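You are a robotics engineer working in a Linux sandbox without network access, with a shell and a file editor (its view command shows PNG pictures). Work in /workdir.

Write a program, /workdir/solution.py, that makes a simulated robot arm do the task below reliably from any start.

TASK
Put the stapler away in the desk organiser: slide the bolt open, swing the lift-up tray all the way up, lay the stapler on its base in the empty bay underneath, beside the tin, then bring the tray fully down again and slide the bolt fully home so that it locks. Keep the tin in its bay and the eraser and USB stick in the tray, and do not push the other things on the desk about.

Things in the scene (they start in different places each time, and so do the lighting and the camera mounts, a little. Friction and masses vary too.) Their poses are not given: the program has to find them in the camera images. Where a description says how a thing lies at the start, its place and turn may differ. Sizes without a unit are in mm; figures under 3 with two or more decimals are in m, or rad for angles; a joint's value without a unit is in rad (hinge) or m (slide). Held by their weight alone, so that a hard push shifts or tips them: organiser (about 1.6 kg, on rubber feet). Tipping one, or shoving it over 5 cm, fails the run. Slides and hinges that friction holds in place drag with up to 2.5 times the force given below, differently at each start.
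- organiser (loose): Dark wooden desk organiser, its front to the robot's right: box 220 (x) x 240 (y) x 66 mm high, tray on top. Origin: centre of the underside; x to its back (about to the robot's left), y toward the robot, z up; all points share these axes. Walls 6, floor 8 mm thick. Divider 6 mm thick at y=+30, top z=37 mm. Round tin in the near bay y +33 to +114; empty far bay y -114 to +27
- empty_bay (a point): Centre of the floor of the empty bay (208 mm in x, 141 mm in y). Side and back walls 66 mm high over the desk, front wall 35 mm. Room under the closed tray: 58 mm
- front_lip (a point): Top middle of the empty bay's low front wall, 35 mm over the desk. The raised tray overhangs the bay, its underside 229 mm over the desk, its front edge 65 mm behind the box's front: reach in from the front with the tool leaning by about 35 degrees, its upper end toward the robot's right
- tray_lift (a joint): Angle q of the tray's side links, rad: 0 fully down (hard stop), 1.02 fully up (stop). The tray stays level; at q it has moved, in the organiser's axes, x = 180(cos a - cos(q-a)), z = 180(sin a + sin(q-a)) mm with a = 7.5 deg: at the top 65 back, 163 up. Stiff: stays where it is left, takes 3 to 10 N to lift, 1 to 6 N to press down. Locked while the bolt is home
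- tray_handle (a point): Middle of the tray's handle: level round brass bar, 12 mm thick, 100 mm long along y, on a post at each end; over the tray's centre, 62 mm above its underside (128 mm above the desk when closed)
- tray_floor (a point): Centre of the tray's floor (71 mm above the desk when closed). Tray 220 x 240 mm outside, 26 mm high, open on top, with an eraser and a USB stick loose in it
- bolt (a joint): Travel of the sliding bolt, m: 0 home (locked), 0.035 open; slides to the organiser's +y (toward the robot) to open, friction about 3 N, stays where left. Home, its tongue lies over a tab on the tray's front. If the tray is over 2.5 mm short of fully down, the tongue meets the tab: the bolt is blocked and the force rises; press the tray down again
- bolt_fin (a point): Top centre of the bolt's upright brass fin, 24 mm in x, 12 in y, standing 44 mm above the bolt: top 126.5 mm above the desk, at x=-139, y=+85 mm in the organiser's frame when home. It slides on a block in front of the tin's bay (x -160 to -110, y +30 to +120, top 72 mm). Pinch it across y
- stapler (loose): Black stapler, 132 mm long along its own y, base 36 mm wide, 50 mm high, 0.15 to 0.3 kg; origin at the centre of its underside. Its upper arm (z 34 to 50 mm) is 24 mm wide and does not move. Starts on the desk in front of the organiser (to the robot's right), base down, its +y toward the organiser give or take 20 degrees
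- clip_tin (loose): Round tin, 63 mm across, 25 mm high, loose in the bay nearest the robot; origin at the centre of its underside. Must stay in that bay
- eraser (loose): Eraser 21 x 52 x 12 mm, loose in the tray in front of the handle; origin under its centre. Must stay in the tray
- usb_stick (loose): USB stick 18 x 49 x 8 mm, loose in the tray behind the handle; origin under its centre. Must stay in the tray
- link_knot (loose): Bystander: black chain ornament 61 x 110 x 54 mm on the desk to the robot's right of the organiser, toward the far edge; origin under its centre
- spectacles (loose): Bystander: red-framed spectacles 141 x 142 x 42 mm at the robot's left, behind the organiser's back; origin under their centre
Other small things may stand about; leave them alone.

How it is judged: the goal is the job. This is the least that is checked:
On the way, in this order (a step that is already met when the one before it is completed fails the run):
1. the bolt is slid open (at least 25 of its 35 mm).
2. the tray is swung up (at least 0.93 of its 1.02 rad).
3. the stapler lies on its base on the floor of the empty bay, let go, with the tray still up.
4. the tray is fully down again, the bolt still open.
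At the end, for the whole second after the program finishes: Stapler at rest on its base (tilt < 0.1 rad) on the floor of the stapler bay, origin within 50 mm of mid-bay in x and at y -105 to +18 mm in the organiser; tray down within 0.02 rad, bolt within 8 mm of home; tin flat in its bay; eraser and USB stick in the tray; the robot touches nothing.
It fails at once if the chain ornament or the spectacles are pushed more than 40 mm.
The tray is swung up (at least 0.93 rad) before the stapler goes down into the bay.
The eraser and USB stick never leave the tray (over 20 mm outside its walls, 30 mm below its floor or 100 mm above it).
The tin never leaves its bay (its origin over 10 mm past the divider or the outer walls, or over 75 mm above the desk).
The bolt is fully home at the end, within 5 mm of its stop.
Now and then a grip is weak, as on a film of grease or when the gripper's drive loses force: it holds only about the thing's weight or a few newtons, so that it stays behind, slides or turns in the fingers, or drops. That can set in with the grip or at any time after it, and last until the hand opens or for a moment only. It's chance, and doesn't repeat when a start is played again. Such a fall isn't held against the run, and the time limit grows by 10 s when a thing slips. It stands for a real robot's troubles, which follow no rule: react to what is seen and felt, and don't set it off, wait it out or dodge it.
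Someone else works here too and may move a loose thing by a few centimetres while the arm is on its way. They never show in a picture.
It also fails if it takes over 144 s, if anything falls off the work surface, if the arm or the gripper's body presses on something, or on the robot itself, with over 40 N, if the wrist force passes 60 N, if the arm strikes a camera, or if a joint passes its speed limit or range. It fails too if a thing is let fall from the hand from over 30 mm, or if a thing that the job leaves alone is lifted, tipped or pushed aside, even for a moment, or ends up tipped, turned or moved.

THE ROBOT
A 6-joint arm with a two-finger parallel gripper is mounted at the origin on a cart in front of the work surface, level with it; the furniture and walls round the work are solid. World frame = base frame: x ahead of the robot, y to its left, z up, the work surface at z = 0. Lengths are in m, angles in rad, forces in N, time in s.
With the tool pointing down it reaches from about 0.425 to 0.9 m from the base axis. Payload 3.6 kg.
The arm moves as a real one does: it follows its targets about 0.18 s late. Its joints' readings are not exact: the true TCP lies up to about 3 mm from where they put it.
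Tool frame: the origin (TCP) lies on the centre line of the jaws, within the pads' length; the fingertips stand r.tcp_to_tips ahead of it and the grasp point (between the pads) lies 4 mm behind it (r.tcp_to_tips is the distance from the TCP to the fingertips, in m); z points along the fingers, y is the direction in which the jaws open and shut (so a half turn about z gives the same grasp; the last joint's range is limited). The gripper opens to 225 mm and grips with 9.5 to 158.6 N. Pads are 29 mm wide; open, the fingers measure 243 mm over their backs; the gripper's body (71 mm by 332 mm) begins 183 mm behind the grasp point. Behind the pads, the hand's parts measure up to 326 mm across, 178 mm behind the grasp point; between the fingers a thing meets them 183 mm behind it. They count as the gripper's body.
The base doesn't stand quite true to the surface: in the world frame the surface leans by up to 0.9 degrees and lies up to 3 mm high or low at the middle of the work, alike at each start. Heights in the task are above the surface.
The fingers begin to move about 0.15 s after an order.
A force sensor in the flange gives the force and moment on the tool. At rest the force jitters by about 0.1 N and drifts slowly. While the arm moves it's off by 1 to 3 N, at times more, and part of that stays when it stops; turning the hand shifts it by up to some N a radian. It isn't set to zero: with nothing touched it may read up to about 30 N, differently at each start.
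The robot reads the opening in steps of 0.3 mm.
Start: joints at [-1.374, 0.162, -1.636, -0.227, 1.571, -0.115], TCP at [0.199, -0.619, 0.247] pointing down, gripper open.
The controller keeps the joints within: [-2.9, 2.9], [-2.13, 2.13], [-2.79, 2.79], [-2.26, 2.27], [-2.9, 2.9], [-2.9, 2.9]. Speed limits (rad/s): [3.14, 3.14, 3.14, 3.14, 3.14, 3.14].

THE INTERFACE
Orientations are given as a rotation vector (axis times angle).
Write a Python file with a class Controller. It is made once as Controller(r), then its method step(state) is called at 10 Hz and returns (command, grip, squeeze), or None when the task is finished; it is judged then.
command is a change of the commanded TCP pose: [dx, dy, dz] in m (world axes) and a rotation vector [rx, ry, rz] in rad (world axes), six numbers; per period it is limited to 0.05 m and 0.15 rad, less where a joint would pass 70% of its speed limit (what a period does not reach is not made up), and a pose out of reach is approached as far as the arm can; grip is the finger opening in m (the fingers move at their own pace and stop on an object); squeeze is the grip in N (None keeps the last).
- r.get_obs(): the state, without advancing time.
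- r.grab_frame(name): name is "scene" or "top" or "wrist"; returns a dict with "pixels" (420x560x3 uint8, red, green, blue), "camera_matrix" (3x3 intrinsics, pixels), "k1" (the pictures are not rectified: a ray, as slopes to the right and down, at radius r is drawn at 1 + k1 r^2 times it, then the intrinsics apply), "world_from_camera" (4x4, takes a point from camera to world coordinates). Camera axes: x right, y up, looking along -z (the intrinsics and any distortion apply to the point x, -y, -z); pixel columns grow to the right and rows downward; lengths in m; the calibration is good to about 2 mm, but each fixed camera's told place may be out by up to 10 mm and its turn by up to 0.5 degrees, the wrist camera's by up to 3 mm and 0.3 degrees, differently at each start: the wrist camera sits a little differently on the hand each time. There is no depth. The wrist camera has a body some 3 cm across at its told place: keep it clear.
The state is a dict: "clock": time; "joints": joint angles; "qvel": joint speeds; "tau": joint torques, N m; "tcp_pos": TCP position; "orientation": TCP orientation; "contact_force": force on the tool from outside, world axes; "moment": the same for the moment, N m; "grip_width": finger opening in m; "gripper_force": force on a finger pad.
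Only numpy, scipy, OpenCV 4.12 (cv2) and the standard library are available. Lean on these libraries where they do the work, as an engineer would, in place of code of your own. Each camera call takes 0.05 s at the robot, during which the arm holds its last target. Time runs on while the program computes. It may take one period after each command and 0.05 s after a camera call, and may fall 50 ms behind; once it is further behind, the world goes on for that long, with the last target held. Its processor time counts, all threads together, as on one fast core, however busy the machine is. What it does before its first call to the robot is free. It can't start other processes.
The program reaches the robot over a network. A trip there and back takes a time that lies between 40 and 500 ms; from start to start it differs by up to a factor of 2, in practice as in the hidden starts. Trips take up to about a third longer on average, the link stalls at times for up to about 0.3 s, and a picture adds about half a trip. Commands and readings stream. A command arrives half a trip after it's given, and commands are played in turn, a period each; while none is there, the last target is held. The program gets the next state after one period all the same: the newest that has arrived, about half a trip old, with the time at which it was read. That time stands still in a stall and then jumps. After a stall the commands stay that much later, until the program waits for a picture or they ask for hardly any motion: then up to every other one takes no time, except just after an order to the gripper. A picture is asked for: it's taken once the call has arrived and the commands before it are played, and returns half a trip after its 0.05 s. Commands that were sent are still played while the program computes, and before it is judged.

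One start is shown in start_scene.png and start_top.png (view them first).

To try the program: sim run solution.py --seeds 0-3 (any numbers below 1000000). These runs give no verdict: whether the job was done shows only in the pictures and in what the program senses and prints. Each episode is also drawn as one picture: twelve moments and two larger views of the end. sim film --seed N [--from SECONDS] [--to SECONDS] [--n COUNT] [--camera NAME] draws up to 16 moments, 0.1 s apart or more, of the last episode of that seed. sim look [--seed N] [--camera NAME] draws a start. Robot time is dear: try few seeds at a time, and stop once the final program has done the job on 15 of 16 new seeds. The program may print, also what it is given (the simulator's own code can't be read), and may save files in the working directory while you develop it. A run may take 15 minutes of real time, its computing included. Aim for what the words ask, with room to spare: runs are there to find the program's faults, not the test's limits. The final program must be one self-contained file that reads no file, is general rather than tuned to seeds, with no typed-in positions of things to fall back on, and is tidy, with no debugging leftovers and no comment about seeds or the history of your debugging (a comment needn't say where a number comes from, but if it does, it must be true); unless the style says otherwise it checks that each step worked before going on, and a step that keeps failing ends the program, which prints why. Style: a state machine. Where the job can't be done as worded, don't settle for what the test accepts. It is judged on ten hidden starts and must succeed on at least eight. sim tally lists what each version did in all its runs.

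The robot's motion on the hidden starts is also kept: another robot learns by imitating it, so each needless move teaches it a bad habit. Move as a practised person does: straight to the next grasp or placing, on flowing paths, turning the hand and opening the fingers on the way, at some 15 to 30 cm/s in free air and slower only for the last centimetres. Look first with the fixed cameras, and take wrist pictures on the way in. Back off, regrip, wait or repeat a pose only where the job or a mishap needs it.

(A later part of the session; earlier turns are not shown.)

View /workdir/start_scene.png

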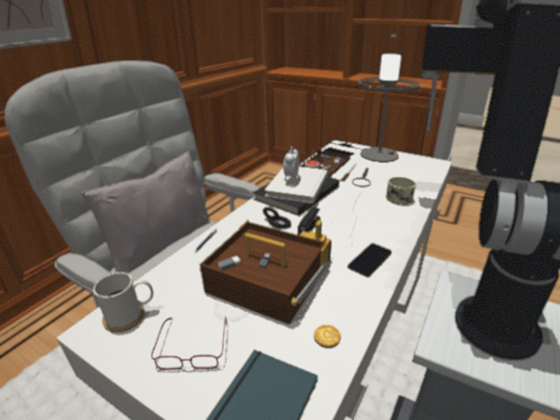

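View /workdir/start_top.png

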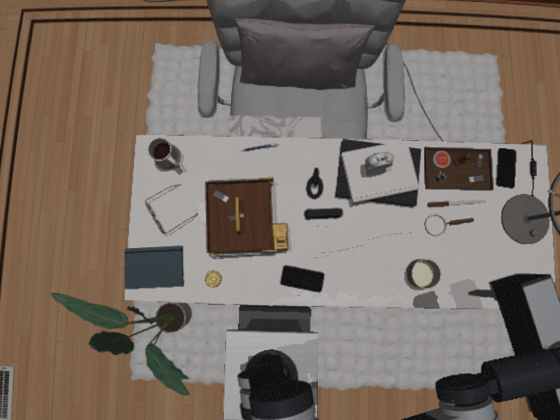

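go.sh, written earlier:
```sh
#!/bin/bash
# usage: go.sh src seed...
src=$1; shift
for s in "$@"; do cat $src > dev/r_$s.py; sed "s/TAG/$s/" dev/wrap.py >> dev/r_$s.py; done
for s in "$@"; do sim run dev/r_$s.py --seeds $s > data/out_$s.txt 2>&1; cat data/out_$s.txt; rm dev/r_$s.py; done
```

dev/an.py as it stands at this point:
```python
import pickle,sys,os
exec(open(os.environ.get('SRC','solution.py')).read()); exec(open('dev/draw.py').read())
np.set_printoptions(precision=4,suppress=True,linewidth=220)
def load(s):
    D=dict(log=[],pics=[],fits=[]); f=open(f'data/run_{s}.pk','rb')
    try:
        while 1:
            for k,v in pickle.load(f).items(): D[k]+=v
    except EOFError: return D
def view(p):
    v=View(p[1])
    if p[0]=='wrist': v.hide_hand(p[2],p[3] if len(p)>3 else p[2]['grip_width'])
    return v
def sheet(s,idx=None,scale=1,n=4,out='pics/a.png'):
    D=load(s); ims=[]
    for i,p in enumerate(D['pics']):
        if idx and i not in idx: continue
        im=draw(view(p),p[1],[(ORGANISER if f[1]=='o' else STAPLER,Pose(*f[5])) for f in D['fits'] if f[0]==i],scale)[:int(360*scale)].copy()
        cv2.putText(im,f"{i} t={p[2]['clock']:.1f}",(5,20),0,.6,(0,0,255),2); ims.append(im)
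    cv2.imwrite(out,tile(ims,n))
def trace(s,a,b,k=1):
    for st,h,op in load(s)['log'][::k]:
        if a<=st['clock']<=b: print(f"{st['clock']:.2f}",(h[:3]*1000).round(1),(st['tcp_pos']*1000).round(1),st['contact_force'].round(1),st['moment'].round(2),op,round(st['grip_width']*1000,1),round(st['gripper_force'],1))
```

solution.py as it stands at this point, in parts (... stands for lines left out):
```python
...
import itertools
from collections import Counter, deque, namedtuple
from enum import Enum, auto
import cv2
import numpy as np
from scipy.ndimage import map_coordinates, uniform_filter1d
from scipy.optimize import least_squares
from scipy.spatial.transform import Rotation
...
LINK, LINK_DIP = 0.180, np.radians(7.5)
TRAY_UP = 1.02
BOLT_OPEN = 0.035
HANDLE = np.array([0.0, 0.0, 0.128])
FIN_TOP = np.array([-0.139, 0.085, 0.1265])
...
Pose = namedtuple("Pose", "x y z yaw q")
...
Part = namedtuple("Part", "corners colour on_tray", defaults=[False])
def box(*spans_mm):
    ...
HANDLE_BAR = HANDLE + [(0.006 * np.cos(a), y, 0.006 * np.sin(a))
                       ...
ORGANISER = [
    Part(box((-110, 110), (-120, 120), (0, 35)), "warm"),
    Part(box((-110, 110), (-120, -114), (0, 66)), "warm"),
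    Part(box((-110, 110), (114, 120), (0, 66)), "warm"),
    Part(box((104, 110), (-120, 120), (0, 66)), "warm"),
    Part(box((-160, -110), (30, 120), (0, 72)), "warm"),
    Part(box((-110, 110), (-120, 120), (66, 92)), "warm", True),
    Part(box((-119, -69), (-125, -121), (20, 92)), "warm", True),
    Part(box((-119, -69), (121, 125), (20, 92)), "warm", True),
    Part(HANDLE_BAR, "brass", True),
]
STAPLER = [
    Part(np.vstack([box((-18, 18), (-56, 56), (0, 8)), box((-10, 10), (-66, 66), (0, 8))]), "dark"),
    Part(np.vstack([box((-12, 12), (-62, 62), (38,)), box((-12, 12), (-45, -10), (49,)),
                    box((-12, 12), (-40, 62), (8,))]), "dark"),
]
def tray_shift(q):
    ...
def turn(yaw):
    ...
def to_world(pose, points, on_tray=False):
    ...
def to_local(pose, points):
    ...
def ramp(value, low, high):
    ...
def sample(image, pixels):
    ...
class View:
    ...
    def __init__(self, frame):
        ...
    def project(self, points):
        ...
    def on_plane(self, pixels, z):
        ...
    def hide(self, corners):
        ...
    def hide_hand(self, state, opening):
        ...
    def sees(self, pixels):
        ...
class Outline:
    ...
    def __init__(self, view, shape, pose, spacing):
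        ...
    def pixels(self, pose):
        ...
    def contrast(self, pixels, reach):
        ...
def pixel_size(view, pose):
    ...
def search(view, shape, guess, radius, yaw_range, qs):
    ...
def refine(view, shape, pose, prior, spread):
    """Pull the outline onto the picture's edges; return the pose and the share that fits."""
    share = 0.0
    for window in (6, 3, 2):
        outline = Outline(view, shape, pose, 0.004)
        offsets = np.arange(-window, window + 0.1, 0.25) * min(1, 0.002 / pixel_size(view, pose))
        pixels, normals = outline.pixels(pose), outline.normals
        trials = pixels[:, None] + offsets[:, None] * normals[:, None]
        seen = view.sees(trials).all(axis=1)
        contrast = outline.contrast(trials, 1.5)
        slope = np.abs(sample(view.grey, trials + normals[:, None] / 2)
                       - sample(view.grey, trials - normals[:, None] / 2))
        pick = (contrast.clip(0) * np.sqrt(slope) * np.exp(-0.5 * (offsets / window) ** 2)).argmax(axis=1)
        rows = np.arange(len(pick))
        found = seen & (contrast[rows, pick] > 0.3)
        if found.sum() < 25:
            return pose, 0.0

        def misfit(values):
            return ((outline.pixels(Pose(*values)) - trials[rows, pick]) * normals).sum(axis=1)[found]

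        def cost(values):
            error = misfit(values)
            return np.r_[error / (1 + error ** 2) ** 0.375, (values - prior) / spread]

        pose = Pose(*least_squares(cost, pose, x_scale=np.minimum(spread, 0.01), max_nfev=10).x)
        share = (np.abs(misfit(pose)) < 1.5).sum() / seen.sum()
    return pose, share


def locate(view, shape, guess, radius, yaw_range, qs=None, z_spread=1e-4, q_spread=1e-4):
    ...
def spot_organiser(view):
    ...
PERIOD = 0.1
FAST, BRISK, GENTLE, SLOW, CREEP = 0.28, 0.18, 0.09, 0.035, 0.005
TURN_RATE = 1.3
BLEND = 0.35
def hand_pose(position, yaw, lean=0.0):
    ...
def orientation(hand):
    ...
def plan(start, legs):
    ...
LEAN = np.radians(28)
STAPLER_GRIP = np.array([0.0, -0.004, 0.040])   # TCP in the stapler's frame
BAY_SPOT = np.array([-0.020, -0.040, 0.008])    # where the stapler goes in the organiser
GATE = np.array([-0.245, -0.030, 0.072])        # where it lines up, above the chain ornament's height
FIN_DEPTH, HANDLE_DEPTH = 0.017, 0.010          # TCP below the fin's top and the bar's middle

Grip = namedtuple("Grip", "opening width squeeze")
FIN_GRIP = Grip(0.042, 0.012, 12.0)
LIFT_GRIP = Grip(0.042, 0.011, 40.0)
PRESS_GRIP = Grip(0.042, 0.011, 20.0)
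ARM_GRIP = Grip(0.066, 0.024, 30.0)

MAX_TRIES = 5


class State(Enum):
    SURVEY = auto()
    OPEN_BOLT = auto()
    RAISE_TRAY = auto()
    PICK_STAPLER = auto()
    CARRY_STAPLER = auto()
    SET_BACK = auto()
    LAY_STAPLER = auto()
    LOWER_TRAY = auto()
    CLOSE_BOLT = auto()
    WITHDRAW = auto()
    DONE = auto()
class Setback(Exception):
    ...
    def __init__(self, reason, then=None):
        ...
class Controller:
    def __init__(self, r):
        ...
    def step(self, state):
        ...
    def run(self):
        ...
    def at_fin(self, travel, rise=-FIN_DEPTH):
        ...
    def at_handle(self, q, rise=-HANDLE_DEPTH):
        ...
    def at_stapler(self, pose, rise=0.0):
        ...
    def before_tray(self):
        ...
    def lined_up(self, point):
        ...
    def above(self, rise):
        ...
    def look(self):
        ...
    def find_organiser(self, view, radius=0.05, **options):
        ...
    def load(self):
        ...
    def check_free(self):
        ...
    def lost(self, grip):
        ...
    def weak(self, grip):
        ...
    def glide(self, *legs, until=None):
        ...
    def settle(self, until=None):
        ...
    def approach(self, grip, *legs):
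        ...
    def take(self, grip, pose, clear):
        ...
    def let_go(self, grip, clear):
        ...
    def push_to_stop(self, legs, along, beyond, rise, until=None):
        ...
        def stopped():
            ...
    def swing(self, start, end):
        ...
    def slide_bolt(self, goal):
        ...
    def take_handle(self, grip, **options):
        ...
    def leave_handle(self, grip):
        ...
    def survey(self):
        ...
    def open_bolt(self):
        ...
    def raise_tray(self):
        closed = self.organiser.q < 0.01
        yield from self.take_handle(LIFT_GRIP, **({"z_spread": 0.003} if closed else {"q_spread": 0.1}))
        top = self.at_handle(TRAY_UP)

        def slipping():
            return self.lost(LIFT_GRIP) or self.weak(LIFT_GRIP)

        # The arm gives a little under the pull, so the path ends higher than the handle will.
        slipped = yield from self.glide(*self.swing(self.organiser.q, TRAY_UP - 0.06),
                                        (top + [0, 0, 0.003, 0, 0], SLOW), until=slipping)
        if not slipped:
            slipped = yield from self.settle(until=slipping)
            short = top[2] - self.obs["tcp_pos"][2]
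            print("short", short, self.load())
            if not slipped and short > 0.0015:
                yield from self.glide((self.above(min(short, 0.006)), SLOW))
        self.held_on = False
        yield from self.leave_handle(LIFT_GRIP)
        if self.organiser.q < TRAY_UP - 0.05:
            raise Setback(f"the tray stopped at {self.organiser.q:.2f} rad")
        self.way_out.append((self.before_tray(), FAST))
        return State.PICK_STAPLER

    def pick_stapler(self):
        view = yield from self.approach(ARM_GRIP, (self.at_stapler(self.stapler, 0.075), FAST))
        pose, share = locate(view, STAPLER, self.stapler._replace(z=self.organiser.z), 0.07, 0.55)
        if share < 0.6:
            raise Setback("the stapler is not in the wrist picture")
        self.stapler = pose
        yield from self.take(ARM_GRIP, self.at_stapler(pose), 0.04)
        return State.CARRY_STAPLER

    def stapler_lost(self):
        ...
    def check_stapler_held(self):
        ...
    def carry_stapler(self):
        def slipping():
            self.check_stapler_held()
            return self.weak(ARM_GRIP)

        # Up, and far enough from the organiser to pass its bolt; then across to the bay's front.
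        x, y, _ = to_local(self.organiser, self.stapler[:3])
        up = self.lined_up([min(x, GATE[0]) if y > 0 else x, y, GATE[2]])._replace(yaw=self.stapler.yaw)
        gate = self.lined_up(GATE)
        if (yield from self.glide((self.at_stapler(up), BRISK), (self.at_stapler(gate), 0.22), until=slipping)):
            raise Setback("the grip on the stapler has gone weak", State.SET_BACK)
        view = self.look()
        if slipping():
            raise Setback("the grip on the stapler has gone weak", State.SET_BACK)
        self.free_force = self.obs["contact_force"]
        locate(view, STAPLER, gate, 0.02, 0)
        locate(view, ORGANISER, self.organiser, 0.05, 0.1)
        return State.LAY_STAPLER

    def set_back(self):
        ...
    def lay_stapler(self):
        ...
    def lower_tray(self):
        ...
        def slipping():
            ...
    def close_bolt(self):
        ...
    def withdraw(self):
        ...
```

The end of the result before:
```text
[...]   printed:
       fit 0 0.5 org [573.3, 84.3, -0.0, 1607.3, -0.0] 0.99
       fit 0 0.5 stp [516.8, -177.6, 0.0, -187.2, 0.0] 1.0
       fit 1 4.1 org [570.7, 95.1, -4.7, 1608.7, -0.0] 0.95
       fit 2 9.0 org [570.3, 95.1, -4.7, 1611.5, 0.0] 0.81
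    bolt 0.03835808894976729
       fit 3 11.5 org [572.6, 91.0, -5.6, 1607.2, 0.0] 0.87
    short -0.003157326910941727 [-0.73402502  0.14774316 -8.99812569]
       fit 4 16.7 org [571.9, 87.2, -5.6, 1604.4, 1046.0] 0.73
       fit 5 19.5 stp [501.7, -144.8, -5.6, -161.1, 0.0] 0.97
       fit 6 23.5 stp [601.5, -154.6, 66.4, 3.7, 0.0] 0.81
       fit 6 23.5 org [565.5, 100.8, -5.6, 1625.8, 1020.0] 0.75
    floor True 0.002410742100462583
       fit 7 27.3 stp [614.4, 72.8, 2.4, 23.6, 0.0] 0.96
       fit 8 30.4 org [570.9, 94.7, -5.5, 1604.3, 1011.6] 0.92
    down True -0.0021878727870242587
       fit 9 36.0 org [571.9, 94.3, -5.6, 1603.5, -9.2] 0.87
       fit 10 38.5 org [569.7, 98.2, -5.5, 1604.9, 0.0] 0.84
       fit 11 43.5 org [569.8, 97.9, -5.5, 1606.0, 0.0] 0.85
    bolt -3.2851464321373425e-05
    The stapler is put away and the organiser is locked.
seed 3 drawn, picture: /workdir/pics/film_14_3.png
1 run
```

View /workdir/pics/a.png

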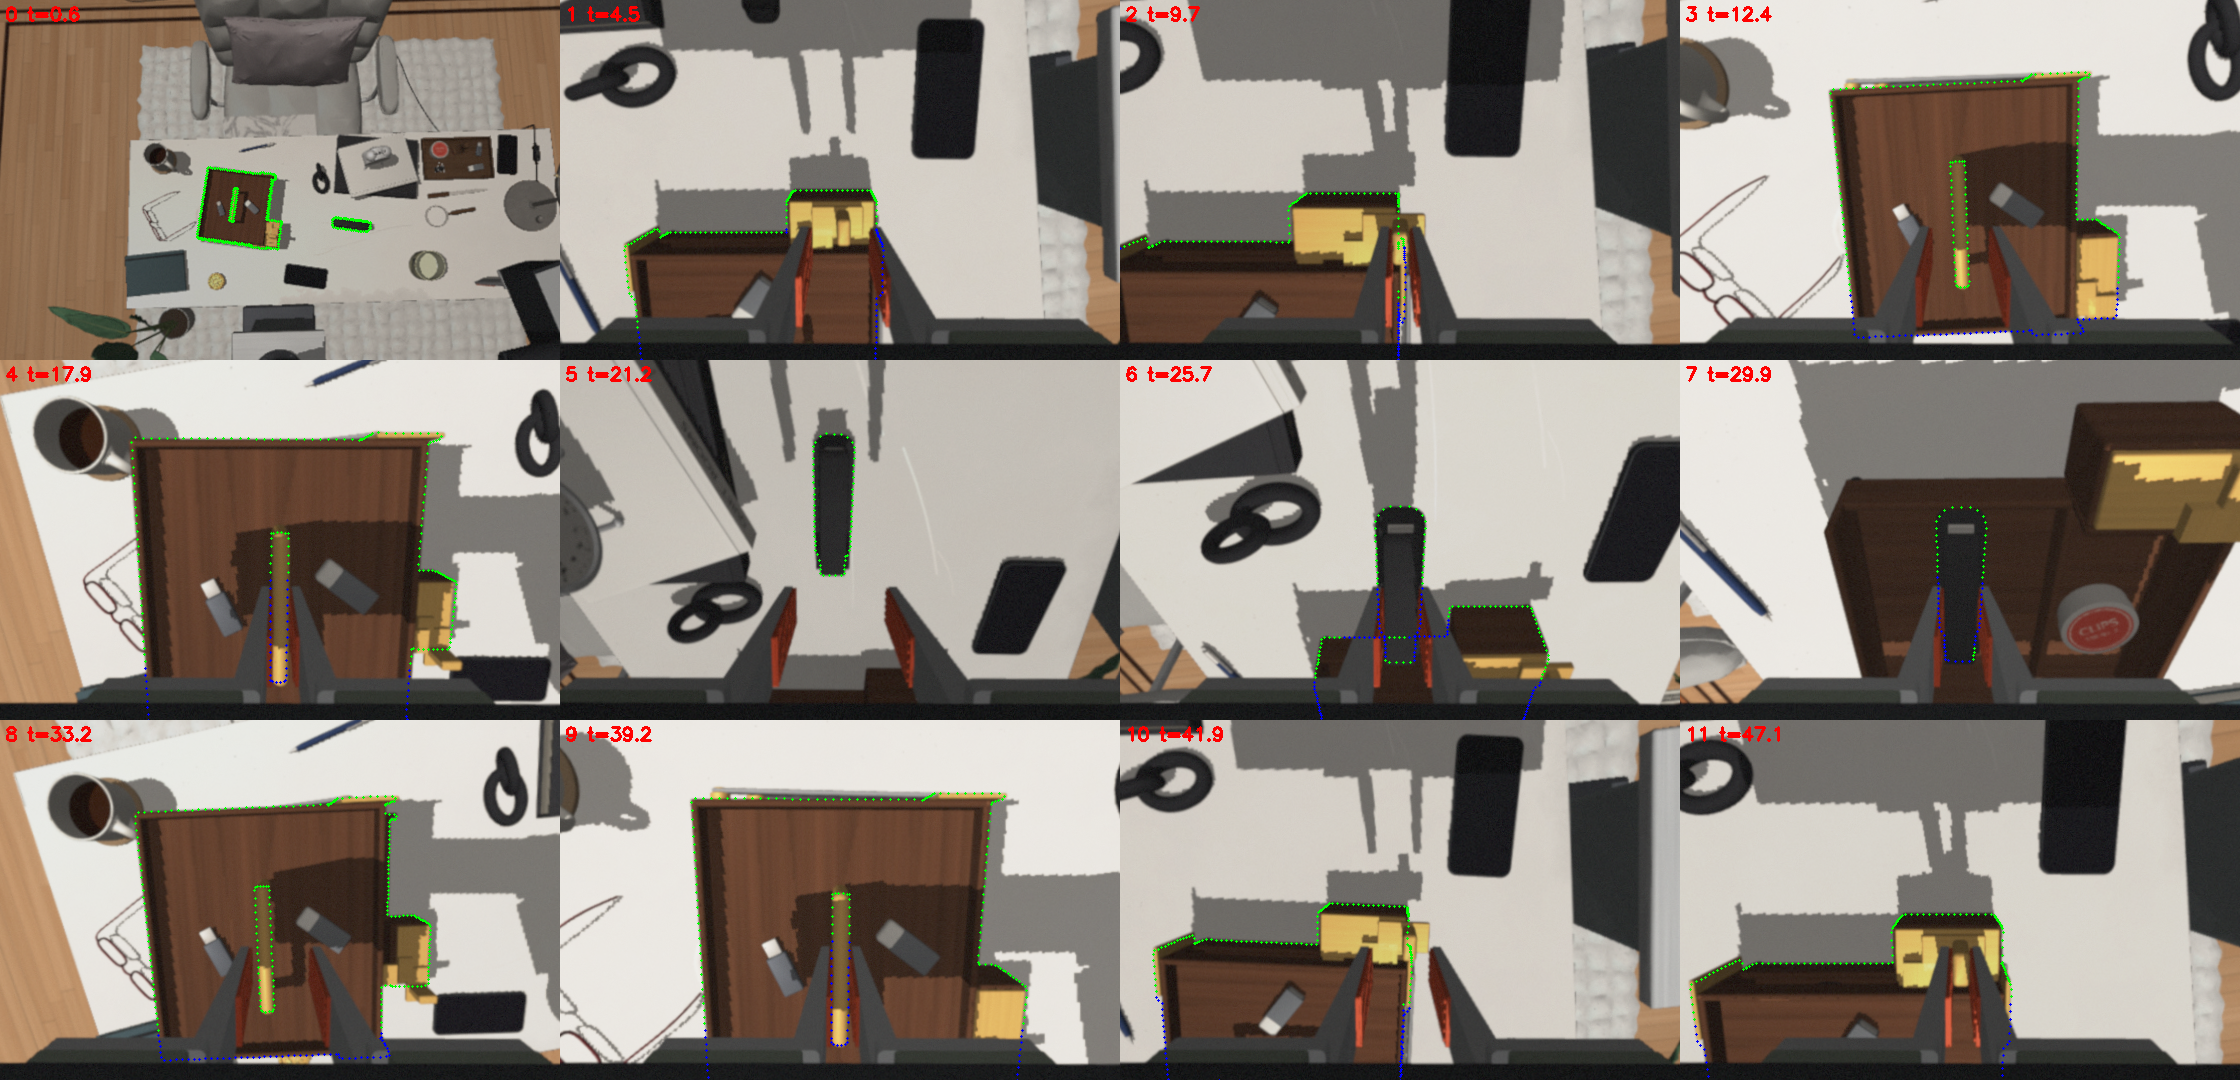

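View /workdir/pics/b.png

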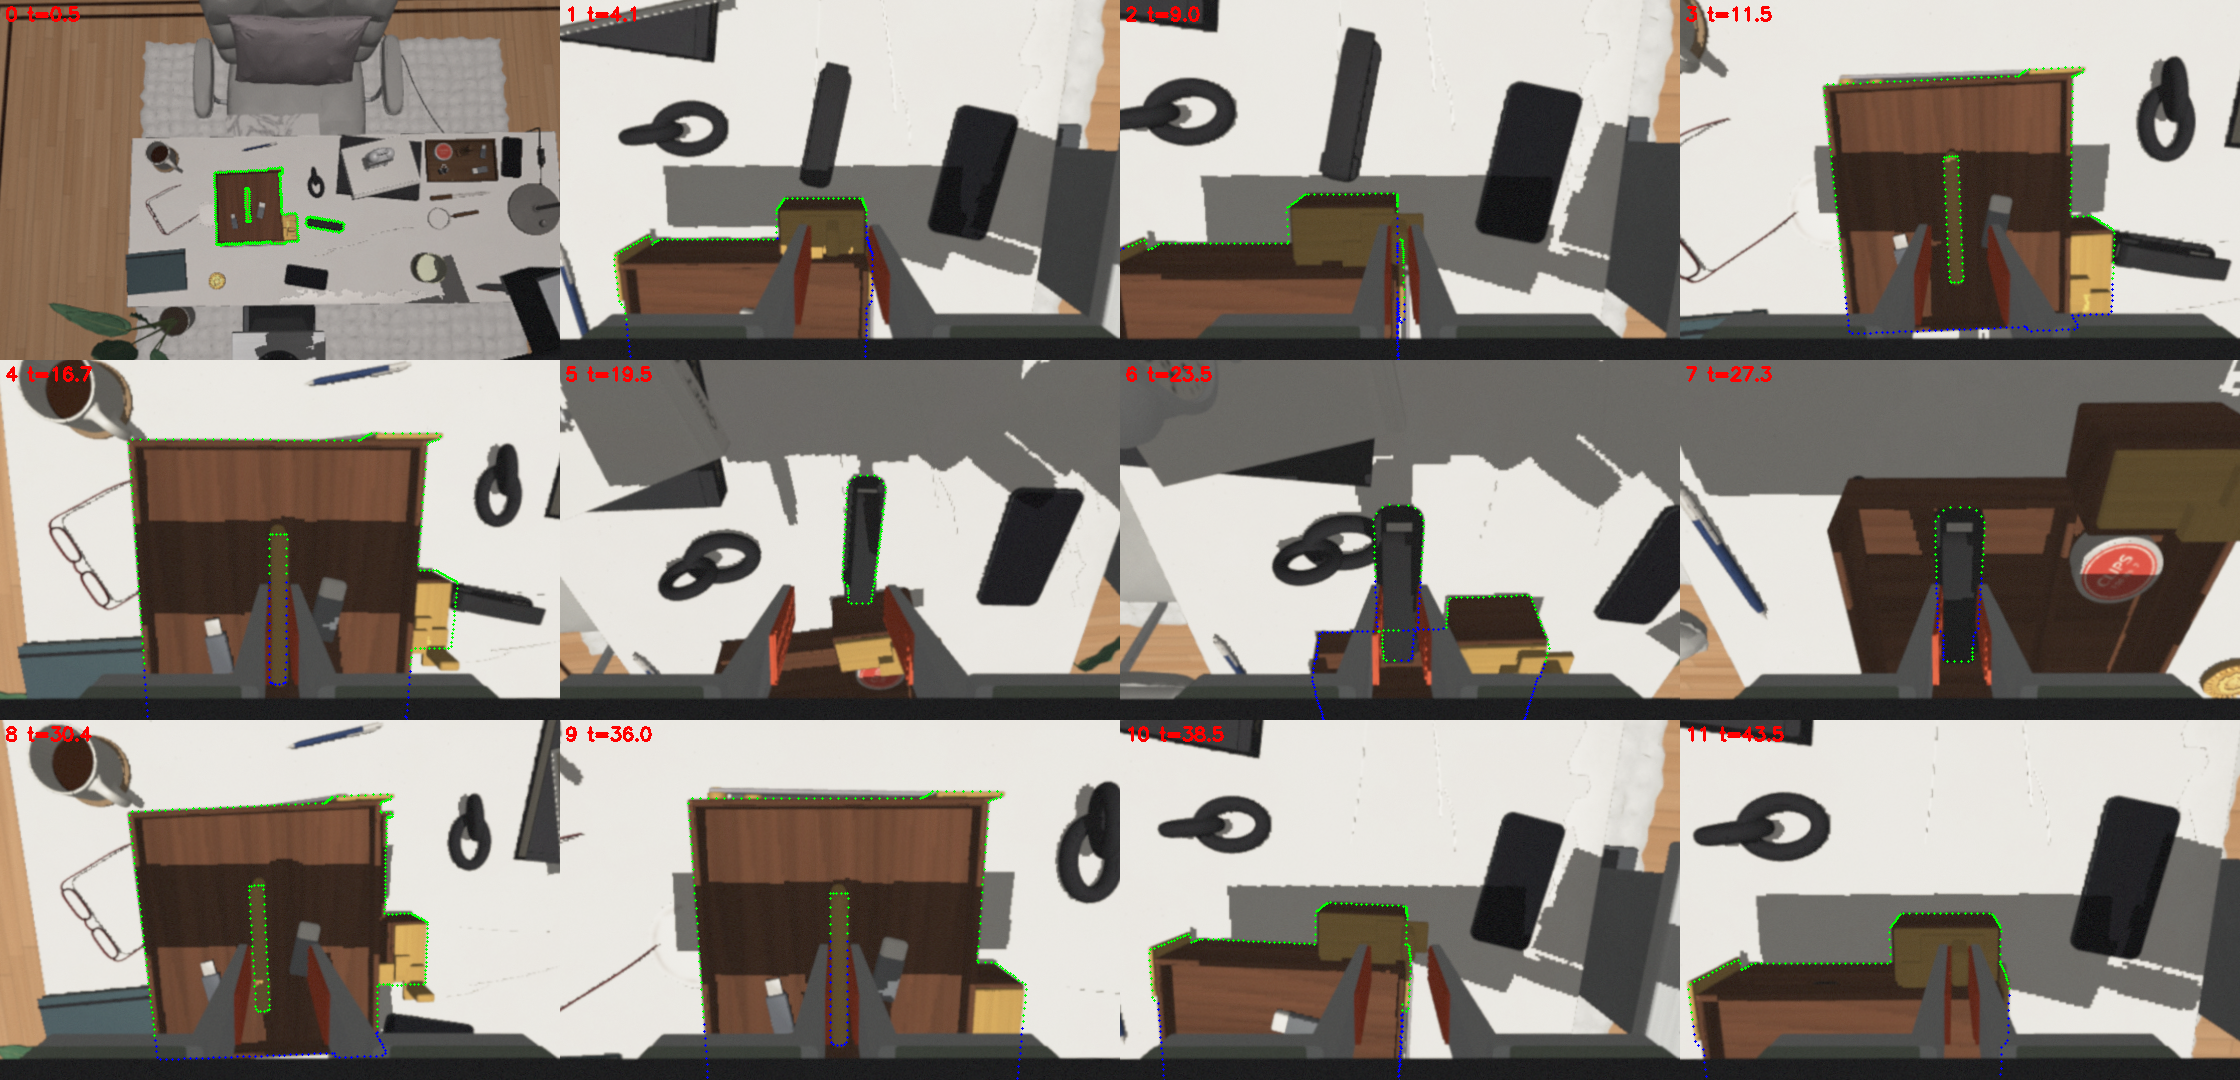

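```bash
cd /workdir; python3 - <<'E'
s=open('dev/p1.py').read()
old=s[s.index("        slope = np.abs(sample"):s.index("        if found.sum() < 25")]
new='''        slope = np.abs(sample(view.grey, trials + normals[:, None] / 2)
                       - sample(view.grey, trials - normals[:, None] / 2))
        # The colours tell which edge it is; the brightness tells more exactly where it lies.
        rows = np.arange(len(pixels))
        rough = (contrast.clip(0) * np.sqrt(slope) * np.exp(-0.5 * (offsets / window) ** 2)).argmax(axis=1)
        pick = (slope * (np.abs(offsets - offsets[rough, None]) <= 1.5)).argmax(axis=1)
        found = seen & (contrast[rows, rough] > 0.3)
'''
s=s.replace(old,new)
open('dev/p1.py','w').write(s)
E
cat dev/p1.py dev/p2.py > solution.py
cat > dev/t3.py <<'E'
exec(open('dev/an.py').read())
for s in (2,3):
    D=load(s)
    for f in D['fits']:
        if f[1]!='o' or f[0]==0: continue
        v=view(D['pics'][f[0]]); p=Pose(*f[5])
        a,sh=refine(v,ORGANISER,p,p,np.array([.02,.02,.02,.1,.1 if f[0] in(4,8) else 1e-4]))
        b,sh2=refine(v,ORGANISER,p._replace(z=-.003),p._replace(z=-.003),np.array([.02,.02,1e-4,.1,.1 if f[0] in(4,8) else 1e-4]))
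        print(s,f[0],(np.array(p)*1000).round(1),(np.array(a)*1000).round(1),round(sh,2),(np.array(b)*1000).round(1),round(sh2,2))
    for st,h,op in D['log']:
        if abs(st['clock']-{2:20.5,3:2.7}[s])<.06: print(st['tcp_pos'])
D=load(2); ims=[]
for i,(x,y) in ((3,(300,60)),(3,(130,70)),(1,(215,170)),(6,(310,230))):
    p=D['pics'][i]; f=[f for f in D['fits'] if f[0]==i and f[1]=='o'][0]; v=view(p); q=Pose(*f[5]); q,_=refine(v,ORGANISER,q,q,np.array([.02,.02,.02,.1,1e-4]))
    ims.append(draw(v,p[1],[(ORGANISER,q)],7)[y*7:y*7+500,x*7:x*7+900])
cv2.imwrite('pics/a.png',tile(ims,2))
E
python3 dev/t3.py
```

View /workdir/pics/a.png

```text
2 1 [ 572.3  137.4   -6.6 1419.3   -0. ] [ 572.1  136.2   -6.6 1418.9    0. ] 0.89 [ 570.2  135.5   -3.  1421.6   -0. ] 0.72
2 2 [ 570.8  137.    -6.6 1420.1   -0. ] [ 570.3  136.    -6.7 1417.9    0. ] 0.87 [ 569.5  135.4   -3.  1418.3   -0. ] 0.75
2 3 [ 570.6  129.8   -7.1 1414.2    0. ] [ 570.6  129.8   -6.1 1415.4    0. ] 0.74 [ 570.4  129.8   -3.1 1416.9   -0. ] 0.7
2 4 [ 569.7  127.4   -7.  1405.4 1031.2] [ 570.9  132.4    0.4 1413.9  990.5] 0.83 [ 570.3  129.    -3.  1411.7 1016.4] 0.82
2 6 [ 569.7  142.7   -7.  1420.  1020. ] [ 569.5  138.5   -3.7 1419.  1020. ] 0.82 [ 569.2  138.1   -3.  1422.1 1020. ] 0.82
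2 8 [ 570.   131.    -7.  1413.7 1017.9] [ 570.3  130.6   -5.9 1415.9 1019.5] 0.76 [ 570.5  131.5   -3.  1416.4 1009.8] 0.76
2 9 [ 570.9  131.8   -7.  1410.8   -8.8] [ 570.8  131.7   -6.5 1412.4   -8.8] 0.82 [ 570.5  131.8   -3.1 1412.8   -8.8] 0.58
2 10 [ 570.9  138.5   -7.  1412.8   -0. ] [ 570.6  137.5   -7.4 1412.    -0. ] 0.73 [ 568.   136.7   -3.  1412.4   -0. ] 0.66
2 11 [ 569.7  138.5   -7.  1410.9    0. ] [ 569.7  137.3   -6.7 1409.3    0. ] 0.87 [ 569.   136.7   -3.  1408.1   -0. ] 0.69
[ 0.5364 -0.1651  0.1918]
3 1 [ 570.7   95.1   -4.7 1608.7   -0. ] [ 571.4   93.5   -5.4 1602.5    0. ] 0.97 [ 570.3   92.9   -3.  1603.3   -0. ] 0.88
3 2 [ 570.3   95.1   -4.7 1611.5    0. ] [ 570.2   94.1   -4.4 1608.7    0. ] 0.86 [ 569.8   93.9   -3.  1609.5    0. ] 0.85
3 3 [ 572.6   91.    -5.6 1607.2    0. ] [ 572.5   91.    -4.4 1608.     0. ] 0.8 [ 572.4   90.9   -3.1 1608.3   -0. ] 0.83
3 4 [ 571.9   87.2   -5.6 1604.4 1046. ] [ 571.9   97.9    4.1 1605.2  969.3] 0.81 [ 571.9   90.6   -3.  1601.6 1024.1] 0.73
3 6 [ 565.5  100.8   -5.6 1625.8 1020. ] [ 564.9  102.3  -10.8 1621.  1020. ] 0.79 [ 567.7   95.5   -3.  1622.7 1020. ] 0.67
3 8 [ 570.9   94.7   -5.5 1604.3 1011.6] [ 571.2   95.2   -1.5 1606.7 1004.8] 0.82 [ 571.2   94.7   -3.  1606.6 1009.8] 0.84
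3 9 [ 571.9   94.3   -5.6 1603.5   -9.2] [ 571.9   94.3   -4.9 1603.8   -9.2] 0.79 [ 571.7   94.1   -3.1 1604.    -9.2] 0.78
3 10 [ 569.7   98.2   -5.5 1604.9    0. ] [ 570.1   97.3   -5.2 1602.1    0. ] 0.77 [ 568.9   96.7   -3.  1602.1    0. ] 0.7
3 11 [ 569.8   97.9   -5.5 1606.     0. ] [ 569.9   97.1   -4.8 1602.5    0. ] 0.84 [ 569.4   96.6   -3.  1601.9    0. ] 0.84
[ 0.3574 -0.32    0.21  ]
```

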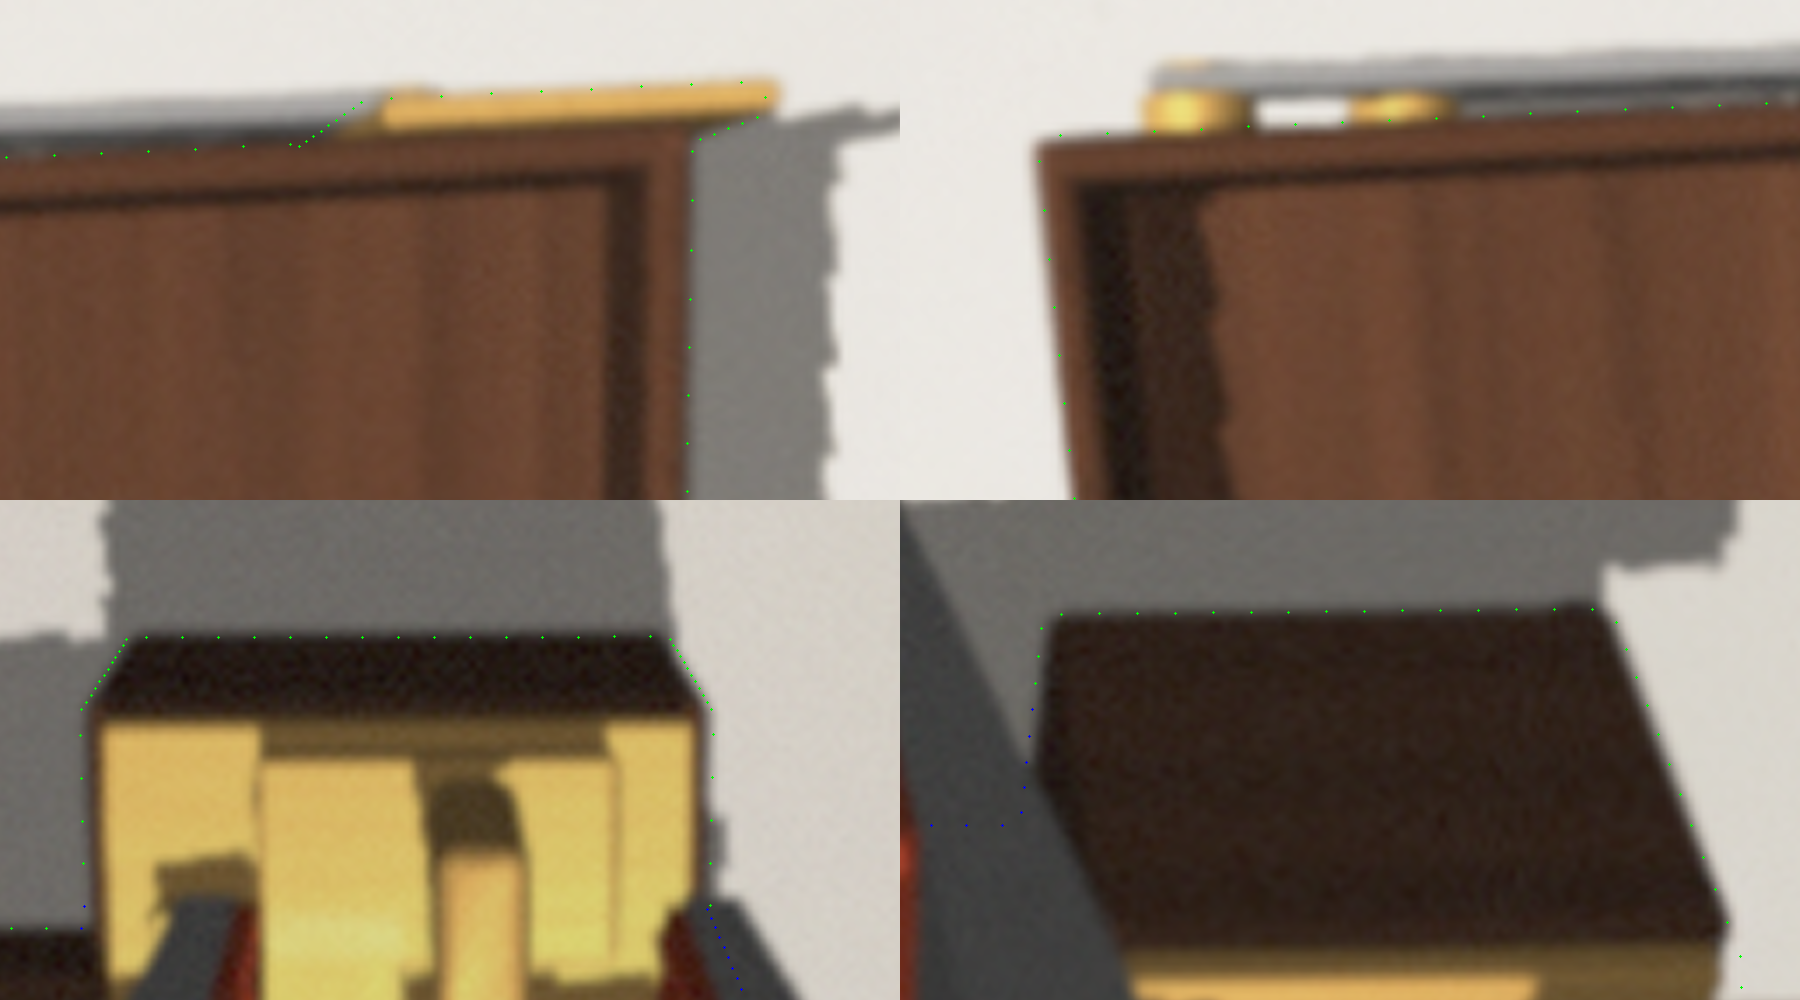

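```bash
cd /workdir; python3 - <<'E'
s=open('dev/p1.py').read()
s=s.replace("offsets[rough, None]) <= 1.5","offsets[rough, None]) <= 1.0")
open('dev/p1.py','w').write(s)
s=open('dev/p2.py').read()
s=s.replace("top + [0, 0, 0.003, 0, 0]","top + [0, 0, 0.001, 0, 0]")
s=s.replace("self.at_stapler(self.stapler, 0.075)","self.at_stapler(self.stapler, 0.065)").replace("Grip(0.066,","Grip(0.076,")
s=s.replace('''        locate(view, ORGANISER, self.organiser, 0.05, 0.1)
''','''        view.hide(to_world(gate, box((-22, 22), (-70, 70), (0, 50))))
        self.find_organiser(view)
''')
open('dev/p2.py','w').write(s)
E
cat dev/p1.py dev/p2.py > solution.py; dev/go.sh solution.py 4 5 6 7 8 9
```

```text
seed 4: ran (38.73 s, 0.17 s of it while the program computed)
  peaks (forces smoothed over 0.04 s; joint_speed as a share of its limit): {'wrist_N': 17.73, 'joint_speed': 0.34}
  printed:
       fit 0 0.6 org [553.5, -5.5, -0.0, 1398.8, -0.0] 0.98
       fit 0 0.6 stp [516.1, -317.0, -0.0, 108.9, 0.0] 1.0
       fit 1 3.9 org [558.0, -6.8, -6.4, 1421.0, -0.0] 0.68
       fit 2 9.2 org [556.6, -6.9, -6.4, 1420.1, -0.0] 0.67
    bolt 0.03557589176800975
       fit 3 11.9 org [559.9, -10.5, -8.1, 1419.4, 0.0] 0.78
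    short -0.0011055143683160185 [-1.8290749   1.34592306 -9.26840128]
       fit 4 17.6 org [559.6, -11.6, -8.0, 1416.0, 1025.3] 0.66
       fit 5 20.7 stp [524.6, -320.7, -8.0, 139.1, 0.0] 0.87
    23.0 s, CARRY_STAPLER: the grip on the stapler has gone weak
       fit 7 27.6 stp [523.9, -320.5, -8.0, 143.6, 0.0] 0.84
       fit 8 31.7 stp [547.1, -267.3, 64.0, -119.4, 0.0] 0.96
       fit 8 31.7 org [543.6, 20.4, -8.0, 1506.0, 1020.0] 0.0
    31.7 s, CARRY_STAPLER: the organiser is not where it should be in the wrist picture
       fit 9 33.5 stp [547.2, -266.9, 64.0, -130.2, 0.0] 0.94
       fit 9 33.5 org [539.6, 36.4, -8.0, 1506.0, 1020.0] 0.0
    33.5 s, CARRY_STAPLER: the organiser is not where it should be in the wrist picture
       fit 10 35.4 stp [547.1, -266.9, 64.0, -128.2, 0.0] 0.96
       fit 10 35.4 org [547.6, 32.4, -8.0, 1416.0, 1020.0] 0.0
    35.4 s, CARRY_STAPLER: the organiser is not where it should be in the wrist picture
       fit 11 37.2 stp [547.1, -266.8, 64.0, -127.6, 0.0] 0.96
       fit 11 37.2 org [539.6, 32.4, -8.0, 1506.0, 1020.0] 0.0
    37.2 s, CARRY_STAPLER: the organiser is not where it should be in the wrist picture
    Giving up: CARRY_STAPLER failed 5 times.
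seed 4 drawn, picture: /workdir/pics/film_15_4.png
1 run
seed 5: ran (47.6 s, 0.7 s of it while the program computed)
  peaks (forces smoothed over 0.04 s; joint_speed as a share of its limit): {'wrist_N': 28.61, 'joint_speed': 0.34}
  printed:
       fit 0 0.5 org [599.1, 31.9, -0.0, 1477.8, -0.0] 0.99
       fit 0 0.5 stp [483.4, -295.2, -0.0, -584.8, 0.0] 1.0
       fit 1 3.9 org [595.4, 31.3, -8.0, 1492.3, -0.0] 0.84
       fit 2 8.8 org [594.4, 31.1, -8.0, 1491.4, -0.0] 0.83
    bolt 0.03561548821373374
       fit 3 11.4 org [599.3, 28.3, -7.0, 1489.6, 0.0] 0.79
    short -0.0010146910960380229 [-2.25875298  0.12894454 -8.60538087]
       fit 4 17.0 org [598.6, 26.8, -7.0, 1481.6, 1022.9] 0.74
       fit 5 20.1 stp [483.9, -295.7, -7.0, -556.4, 0.0] 0.93
       fit 6 24.3 stp [600.1, -220.7, 65.0, -112.1, 0.0] 0.91
       fit 6 24.3 org [593.4, 33.8, -7.0, 1485.1, 1020.0] 0.86
    floor True 0.0030972507216923684
       fit 7 28.1 stp [632.8, 12.9, 1.0, -83.2, 0.0] 0.77
       fit 8 31.2 org [598.6, 29.6, -6.9, 1484.5, 1008.9] 0.86
    down True -0.001308155320718582
       fit 9 36.8 org [598.6, 28.5, -7.0, 1482.5, -8.9] 0.82
       fit 10 39.4 org [592.9, 30.3, -6.9, 1482.9, 0.0] 0.69
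       fit 11 44.3 org [592.0, 30.1, -7.0, 1477.6, 0.0] 0.86
    bolt -0.0015274485998128945
    The stapler is put away and the organiser is locked.
seed 5 drawn, picture: /workdir/pics/film_16_5.png
1 run
seed 6: ran (44.68 s, 0.38 s of it while the program computed)
  peaks (forces smoothed over 0.04 s; joint_speed as a share of its limit): {'wrist_N': 29.34, 'joint_speed': 0.34}
  printed:
       fit 0 0.4 org [541.8, 59.5, -0.0, 1529.9, -0.0] 0.97
       fit 0 0.4 stp [439.9, -210.6, 0.0, 58.7, 0.0] 1.0
       fit 1 3.7 org [539.1, 65.8, -3.9, 1527.9, 0.0] 0.97
       fit 2 8.4 org [537.4, 66.2, -3.9, 1526.5, 0.0] 0.85
    bolt 0.036563764331022944
       fit 3 10.8 org [539.7, 61.3, -3.8, 1523.6, 0.0] 0.77
    short -0.0011079694300457077 [-2.15856927  1.05407763 -8.93097452]
       fit 4 15.8 org [539.4, 60.5, -3.7, 1516.6, 1019.2] 0.74
       fit 5 18.8 stp [436.2, -204.2, -3.7, 67.1, 0.0] 0.92
       fit 6 22.6 stp [538.0, -185.4, 68.3, 9.3, 0.0] 0.56
       fit 6 22.6 org [535.7, 68.1, -3.7, 1529.7, 1019.2] 0.76
    floor True 0.0028048037495742167
       fit 7 26.2 stp [576.0, 49.0, 4.3, -45.9, 0.0] 0.83
       fit 8 29.2 org [539.2, 62.8, -3.7, 1520.2, 1011.0] 0.83
    down True -0.0008752579806712429
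       fit 9 34.3 org [539.4, 61.9, -3.7, 1518.1, -9.3] 0.8
       fit 10 36.7 org [536.2, 66.6, -3.7, 1520.4, -0.0] 0.7
       fit 11 41.5 org [535.5, 66.2, -3.7, 1515.6, 0.0] 0.86
    bolt -0.0016486897077784973
    The stapler is put away and the organiser is locked.
seed 6 drawn, picture: /workdir/pics/film_17_6.png
1 run
seed 7: ran (48.75 s, 0.6 s of it while the program computed)
  peaks (forces smoothed over 0.04 s; joint_speed as a share of its limit): {'wrist_N': 27.7, 'joint_speed': 0.35}
  printed:
       fit 0 0.5 org [585.8, 102.6, -0.0, 1466.8, -0.0] 0.99
       fit 0 0.5 stp [422.5, -337.3, -0.0, 275.7, 0.0] 1.0
       fit 1 4.0 org [580.1, 106.1, -4.9, 1475.0, -0.0] 0.87
       fit 2 9.0 org [579.6, 106.2, -4.9, 1476.0, -0.0] 0.77
    bolt 0.03835915684021736
       fit 3 11.8 org [581.1, 102.0, -4.8, 1472.6, 0.0] 0.8
    short -0.0016506320494692472 [-1.80059249  1.34245662 -8.88857232]
       fit 4 17.1 org [581.2, 102.7, -4.7, 1468.3, 1016.5] 0.78
       fit 5 20.6 stp [415.6, -335.1, -4.7, 289.6, 0.0] 0.93
       fit 6 25.3 stp [582.5, -149.8, 67.3, -92.7, 0.0] 0.96
       fit 6 25.3 org [578.2, 109.9, -4.7, 1477.1, 1016.5] 0.88
    floor True 0.003743033298450868
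       fit 7 29.1 stp [618.9, 88.8, 3.3, -92.5, 0.0] 0.83
       fit 8 32.2 org [580.9, 104.9, -4.7, 1473.0, 1009.2] 0.91
    down True -0.0013494401478657408
       fit 9 37.8 org [581.0, 105.0, -4.7, 1471.4, -9.6] 0.83
       fit 10 40.4 org [579.4, 109.2, -4.7, 1471.2, -0.0] 0.77
       fit 11 45.4 org [579.1, 108.7, -4.7, 1471.3, -0.0] 0.86
    bolt -0.0005280408648094814
    The stapler is put away and the organiser is locked.
seed 7 drawn, picture: /workdir/pics/film_18_7.png
1 run
seed 8: ran (46.05 s, 0.39 s of it while the program computed)
  peaks (forces smoothed over 0.04 s; joint_speed as a share of its limit): {'wrist_N': 27.11, 'joint_speed': 0.33}; upsets: ['stapler was moved 16 mm at 18.9 s']
  printed:
       fit 0 0.5 org [520.5, 93.5, -0.0, 1676.1, -0.0] 1.0
       fit 0 0.5 stp [386.2, -321.5, 0.0, -398.6, 0.0] 1.0
       fit 1 3.8 org [517.6, 101.9, -6.2, 1682.6, -0.0] 0.85
       fit 2 8.5 org [517.0, 101.5, -6.2, 1684.4, -0.0] 0.82
    bolt 0.037511091459132645
       fit 3 10.9 org [518.5, 98.0, -5.7, 1681.3, 0.0] 0.78
    short -0.0010738549240992823 [-2.08710205  1.28098007 -8.55120393]
       fit 4 16.2 org [517.4, 97.3, -5.6, 1672.1, 1025.7] 0.78
       fit 5 19.5 stp [395.4, -301.0, -5.6, -368.9, 0.0] 0.89
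       fit 6 24.0 stp [567.3, -145.2, 66.4, 72.1, 0.0] 0.9
       fit 6 24.0 org [515.5, 106.9, -5.6, 1672.8, 1020.0] 0.9
    floor True 0.0034429223120723412
       fit 7 27.6 stp [559.1, 94.7, 2.4, 102.8, 0.0] 0.84
       fit 8 30.6 org [516.8, 101.2, -5.6, 1676.6, 1011.4] 0.85
    down True -0.0004129071806635298
       fit 9 35.6 org [517.1, 101.1, -5.6, 1673.4, -10.7] 0.78
       fit 10 38.1 org [515.3, 104.0, -5.6, 1673.3, -0.0] 0.74
       fit 11 42.8 org [515.3, 104.0, -5.6, 1670.5, -0.0] 0.85
    bolt -0.00030777876701430437
    The stapler is put away and the organiser is locked.
seed 8 drawn, picture: /workdir/pics/film_19_8.png
1 run
seed 9: ran (41.65 s, 0.57 s of it while the program computed)
  peaks (forces smoothed over 0.04 s; joint_speed as a share of its limit): {'wrist_N': 21.85, 'joint_speed': 0.34}; upsets: ['stapler was moved 22 mm at 18.7 s']
  printed:
       fit 0 0.4 org [625.1, 78.6, -0.0, 1671.5, -0.0] 0.99
       fit 0 0.4 stp [424.0, -293.7, 0.0, 143.4, 0.0] 1.0
       fit 1 3.9 org [594.4, 91.8, 0.7, 1765.1, -0.0] 0.5
       fit 2 8.4 org [610.2, 83.2, 0.7, 1676.2, -0.0] 0.59
    bolt 0.036825686282035
       fit 3 10.8 org [612.7, 71.5, -4.3, 1682.1, 0.0] 0.8
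    short -0.0011606248389358642 [-1.70308842  0.92134804 -9.30814104]
       fit 4 16.1 org [612.4, 69.1, -4.3, 1675.2, 1022.0] 0.71
       fit 5 19.4 stp [391.5, -309.9, -4.3, 173.2, 0.0] 0.92
       fit 6 24.1 stp [657.6, -172.8, 67.7, 99.3, 0.0] 0.77
       fit 6 24.1 org [592.4, 117.1, -4.3, 1585.2, 1020.0] 0.0
    24.1 s, CARRY_STAPLER: the organiser is not where it should be in the wrist picture
       fit 7 28.2 stp [655.8, -173.8, 67.7, 105.1, 0.0] 0.6
       fit 7 28.2 org [596.4, 113.1, -4.3, 1585.2, 1020.0] 0.0
    28.2 s, CARRY_STAPLER: the organiser is not where it should be in the wrist picture
       fit 8 32.2 stp [655.4, -173.8, 67.7, 117.0, 0.0] 0.63
       fit 8 32.2 org [596.4, 113.1, -4.3, 1585.2, 1020.0] 0.0
    32.2 s, CARRY_STAPLER: the organiser is not where it should be in the wrist picture
       fit 9 36.2 stp [656.1, -173.9, 67.7, 99.3, 0.0] 0.7
       fit 9 36.2 org [596.4, 117.1, -4.3, 1585.2, 1020.0] 0.0
    36.2 s, CARRY_STAPLER: the organiser is not where it should be in the wrist picture
       fit 10 40.1 stp [655.6, -173.9, 67.7, 111.1, 0.0] 0.67
       fit 10 40.1 org [596.4, 113.1, -4.3, 1585.2, 1020.0] 0.0
    40.1 s, CARRY_STAPLER: the organiser is not where it should be in the wrist picture
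    Giving up: CARRY_STAPLER failed 5 times.
seed 9 drawn, picture: /workdir/pics/film_20_9.png
1 run
```

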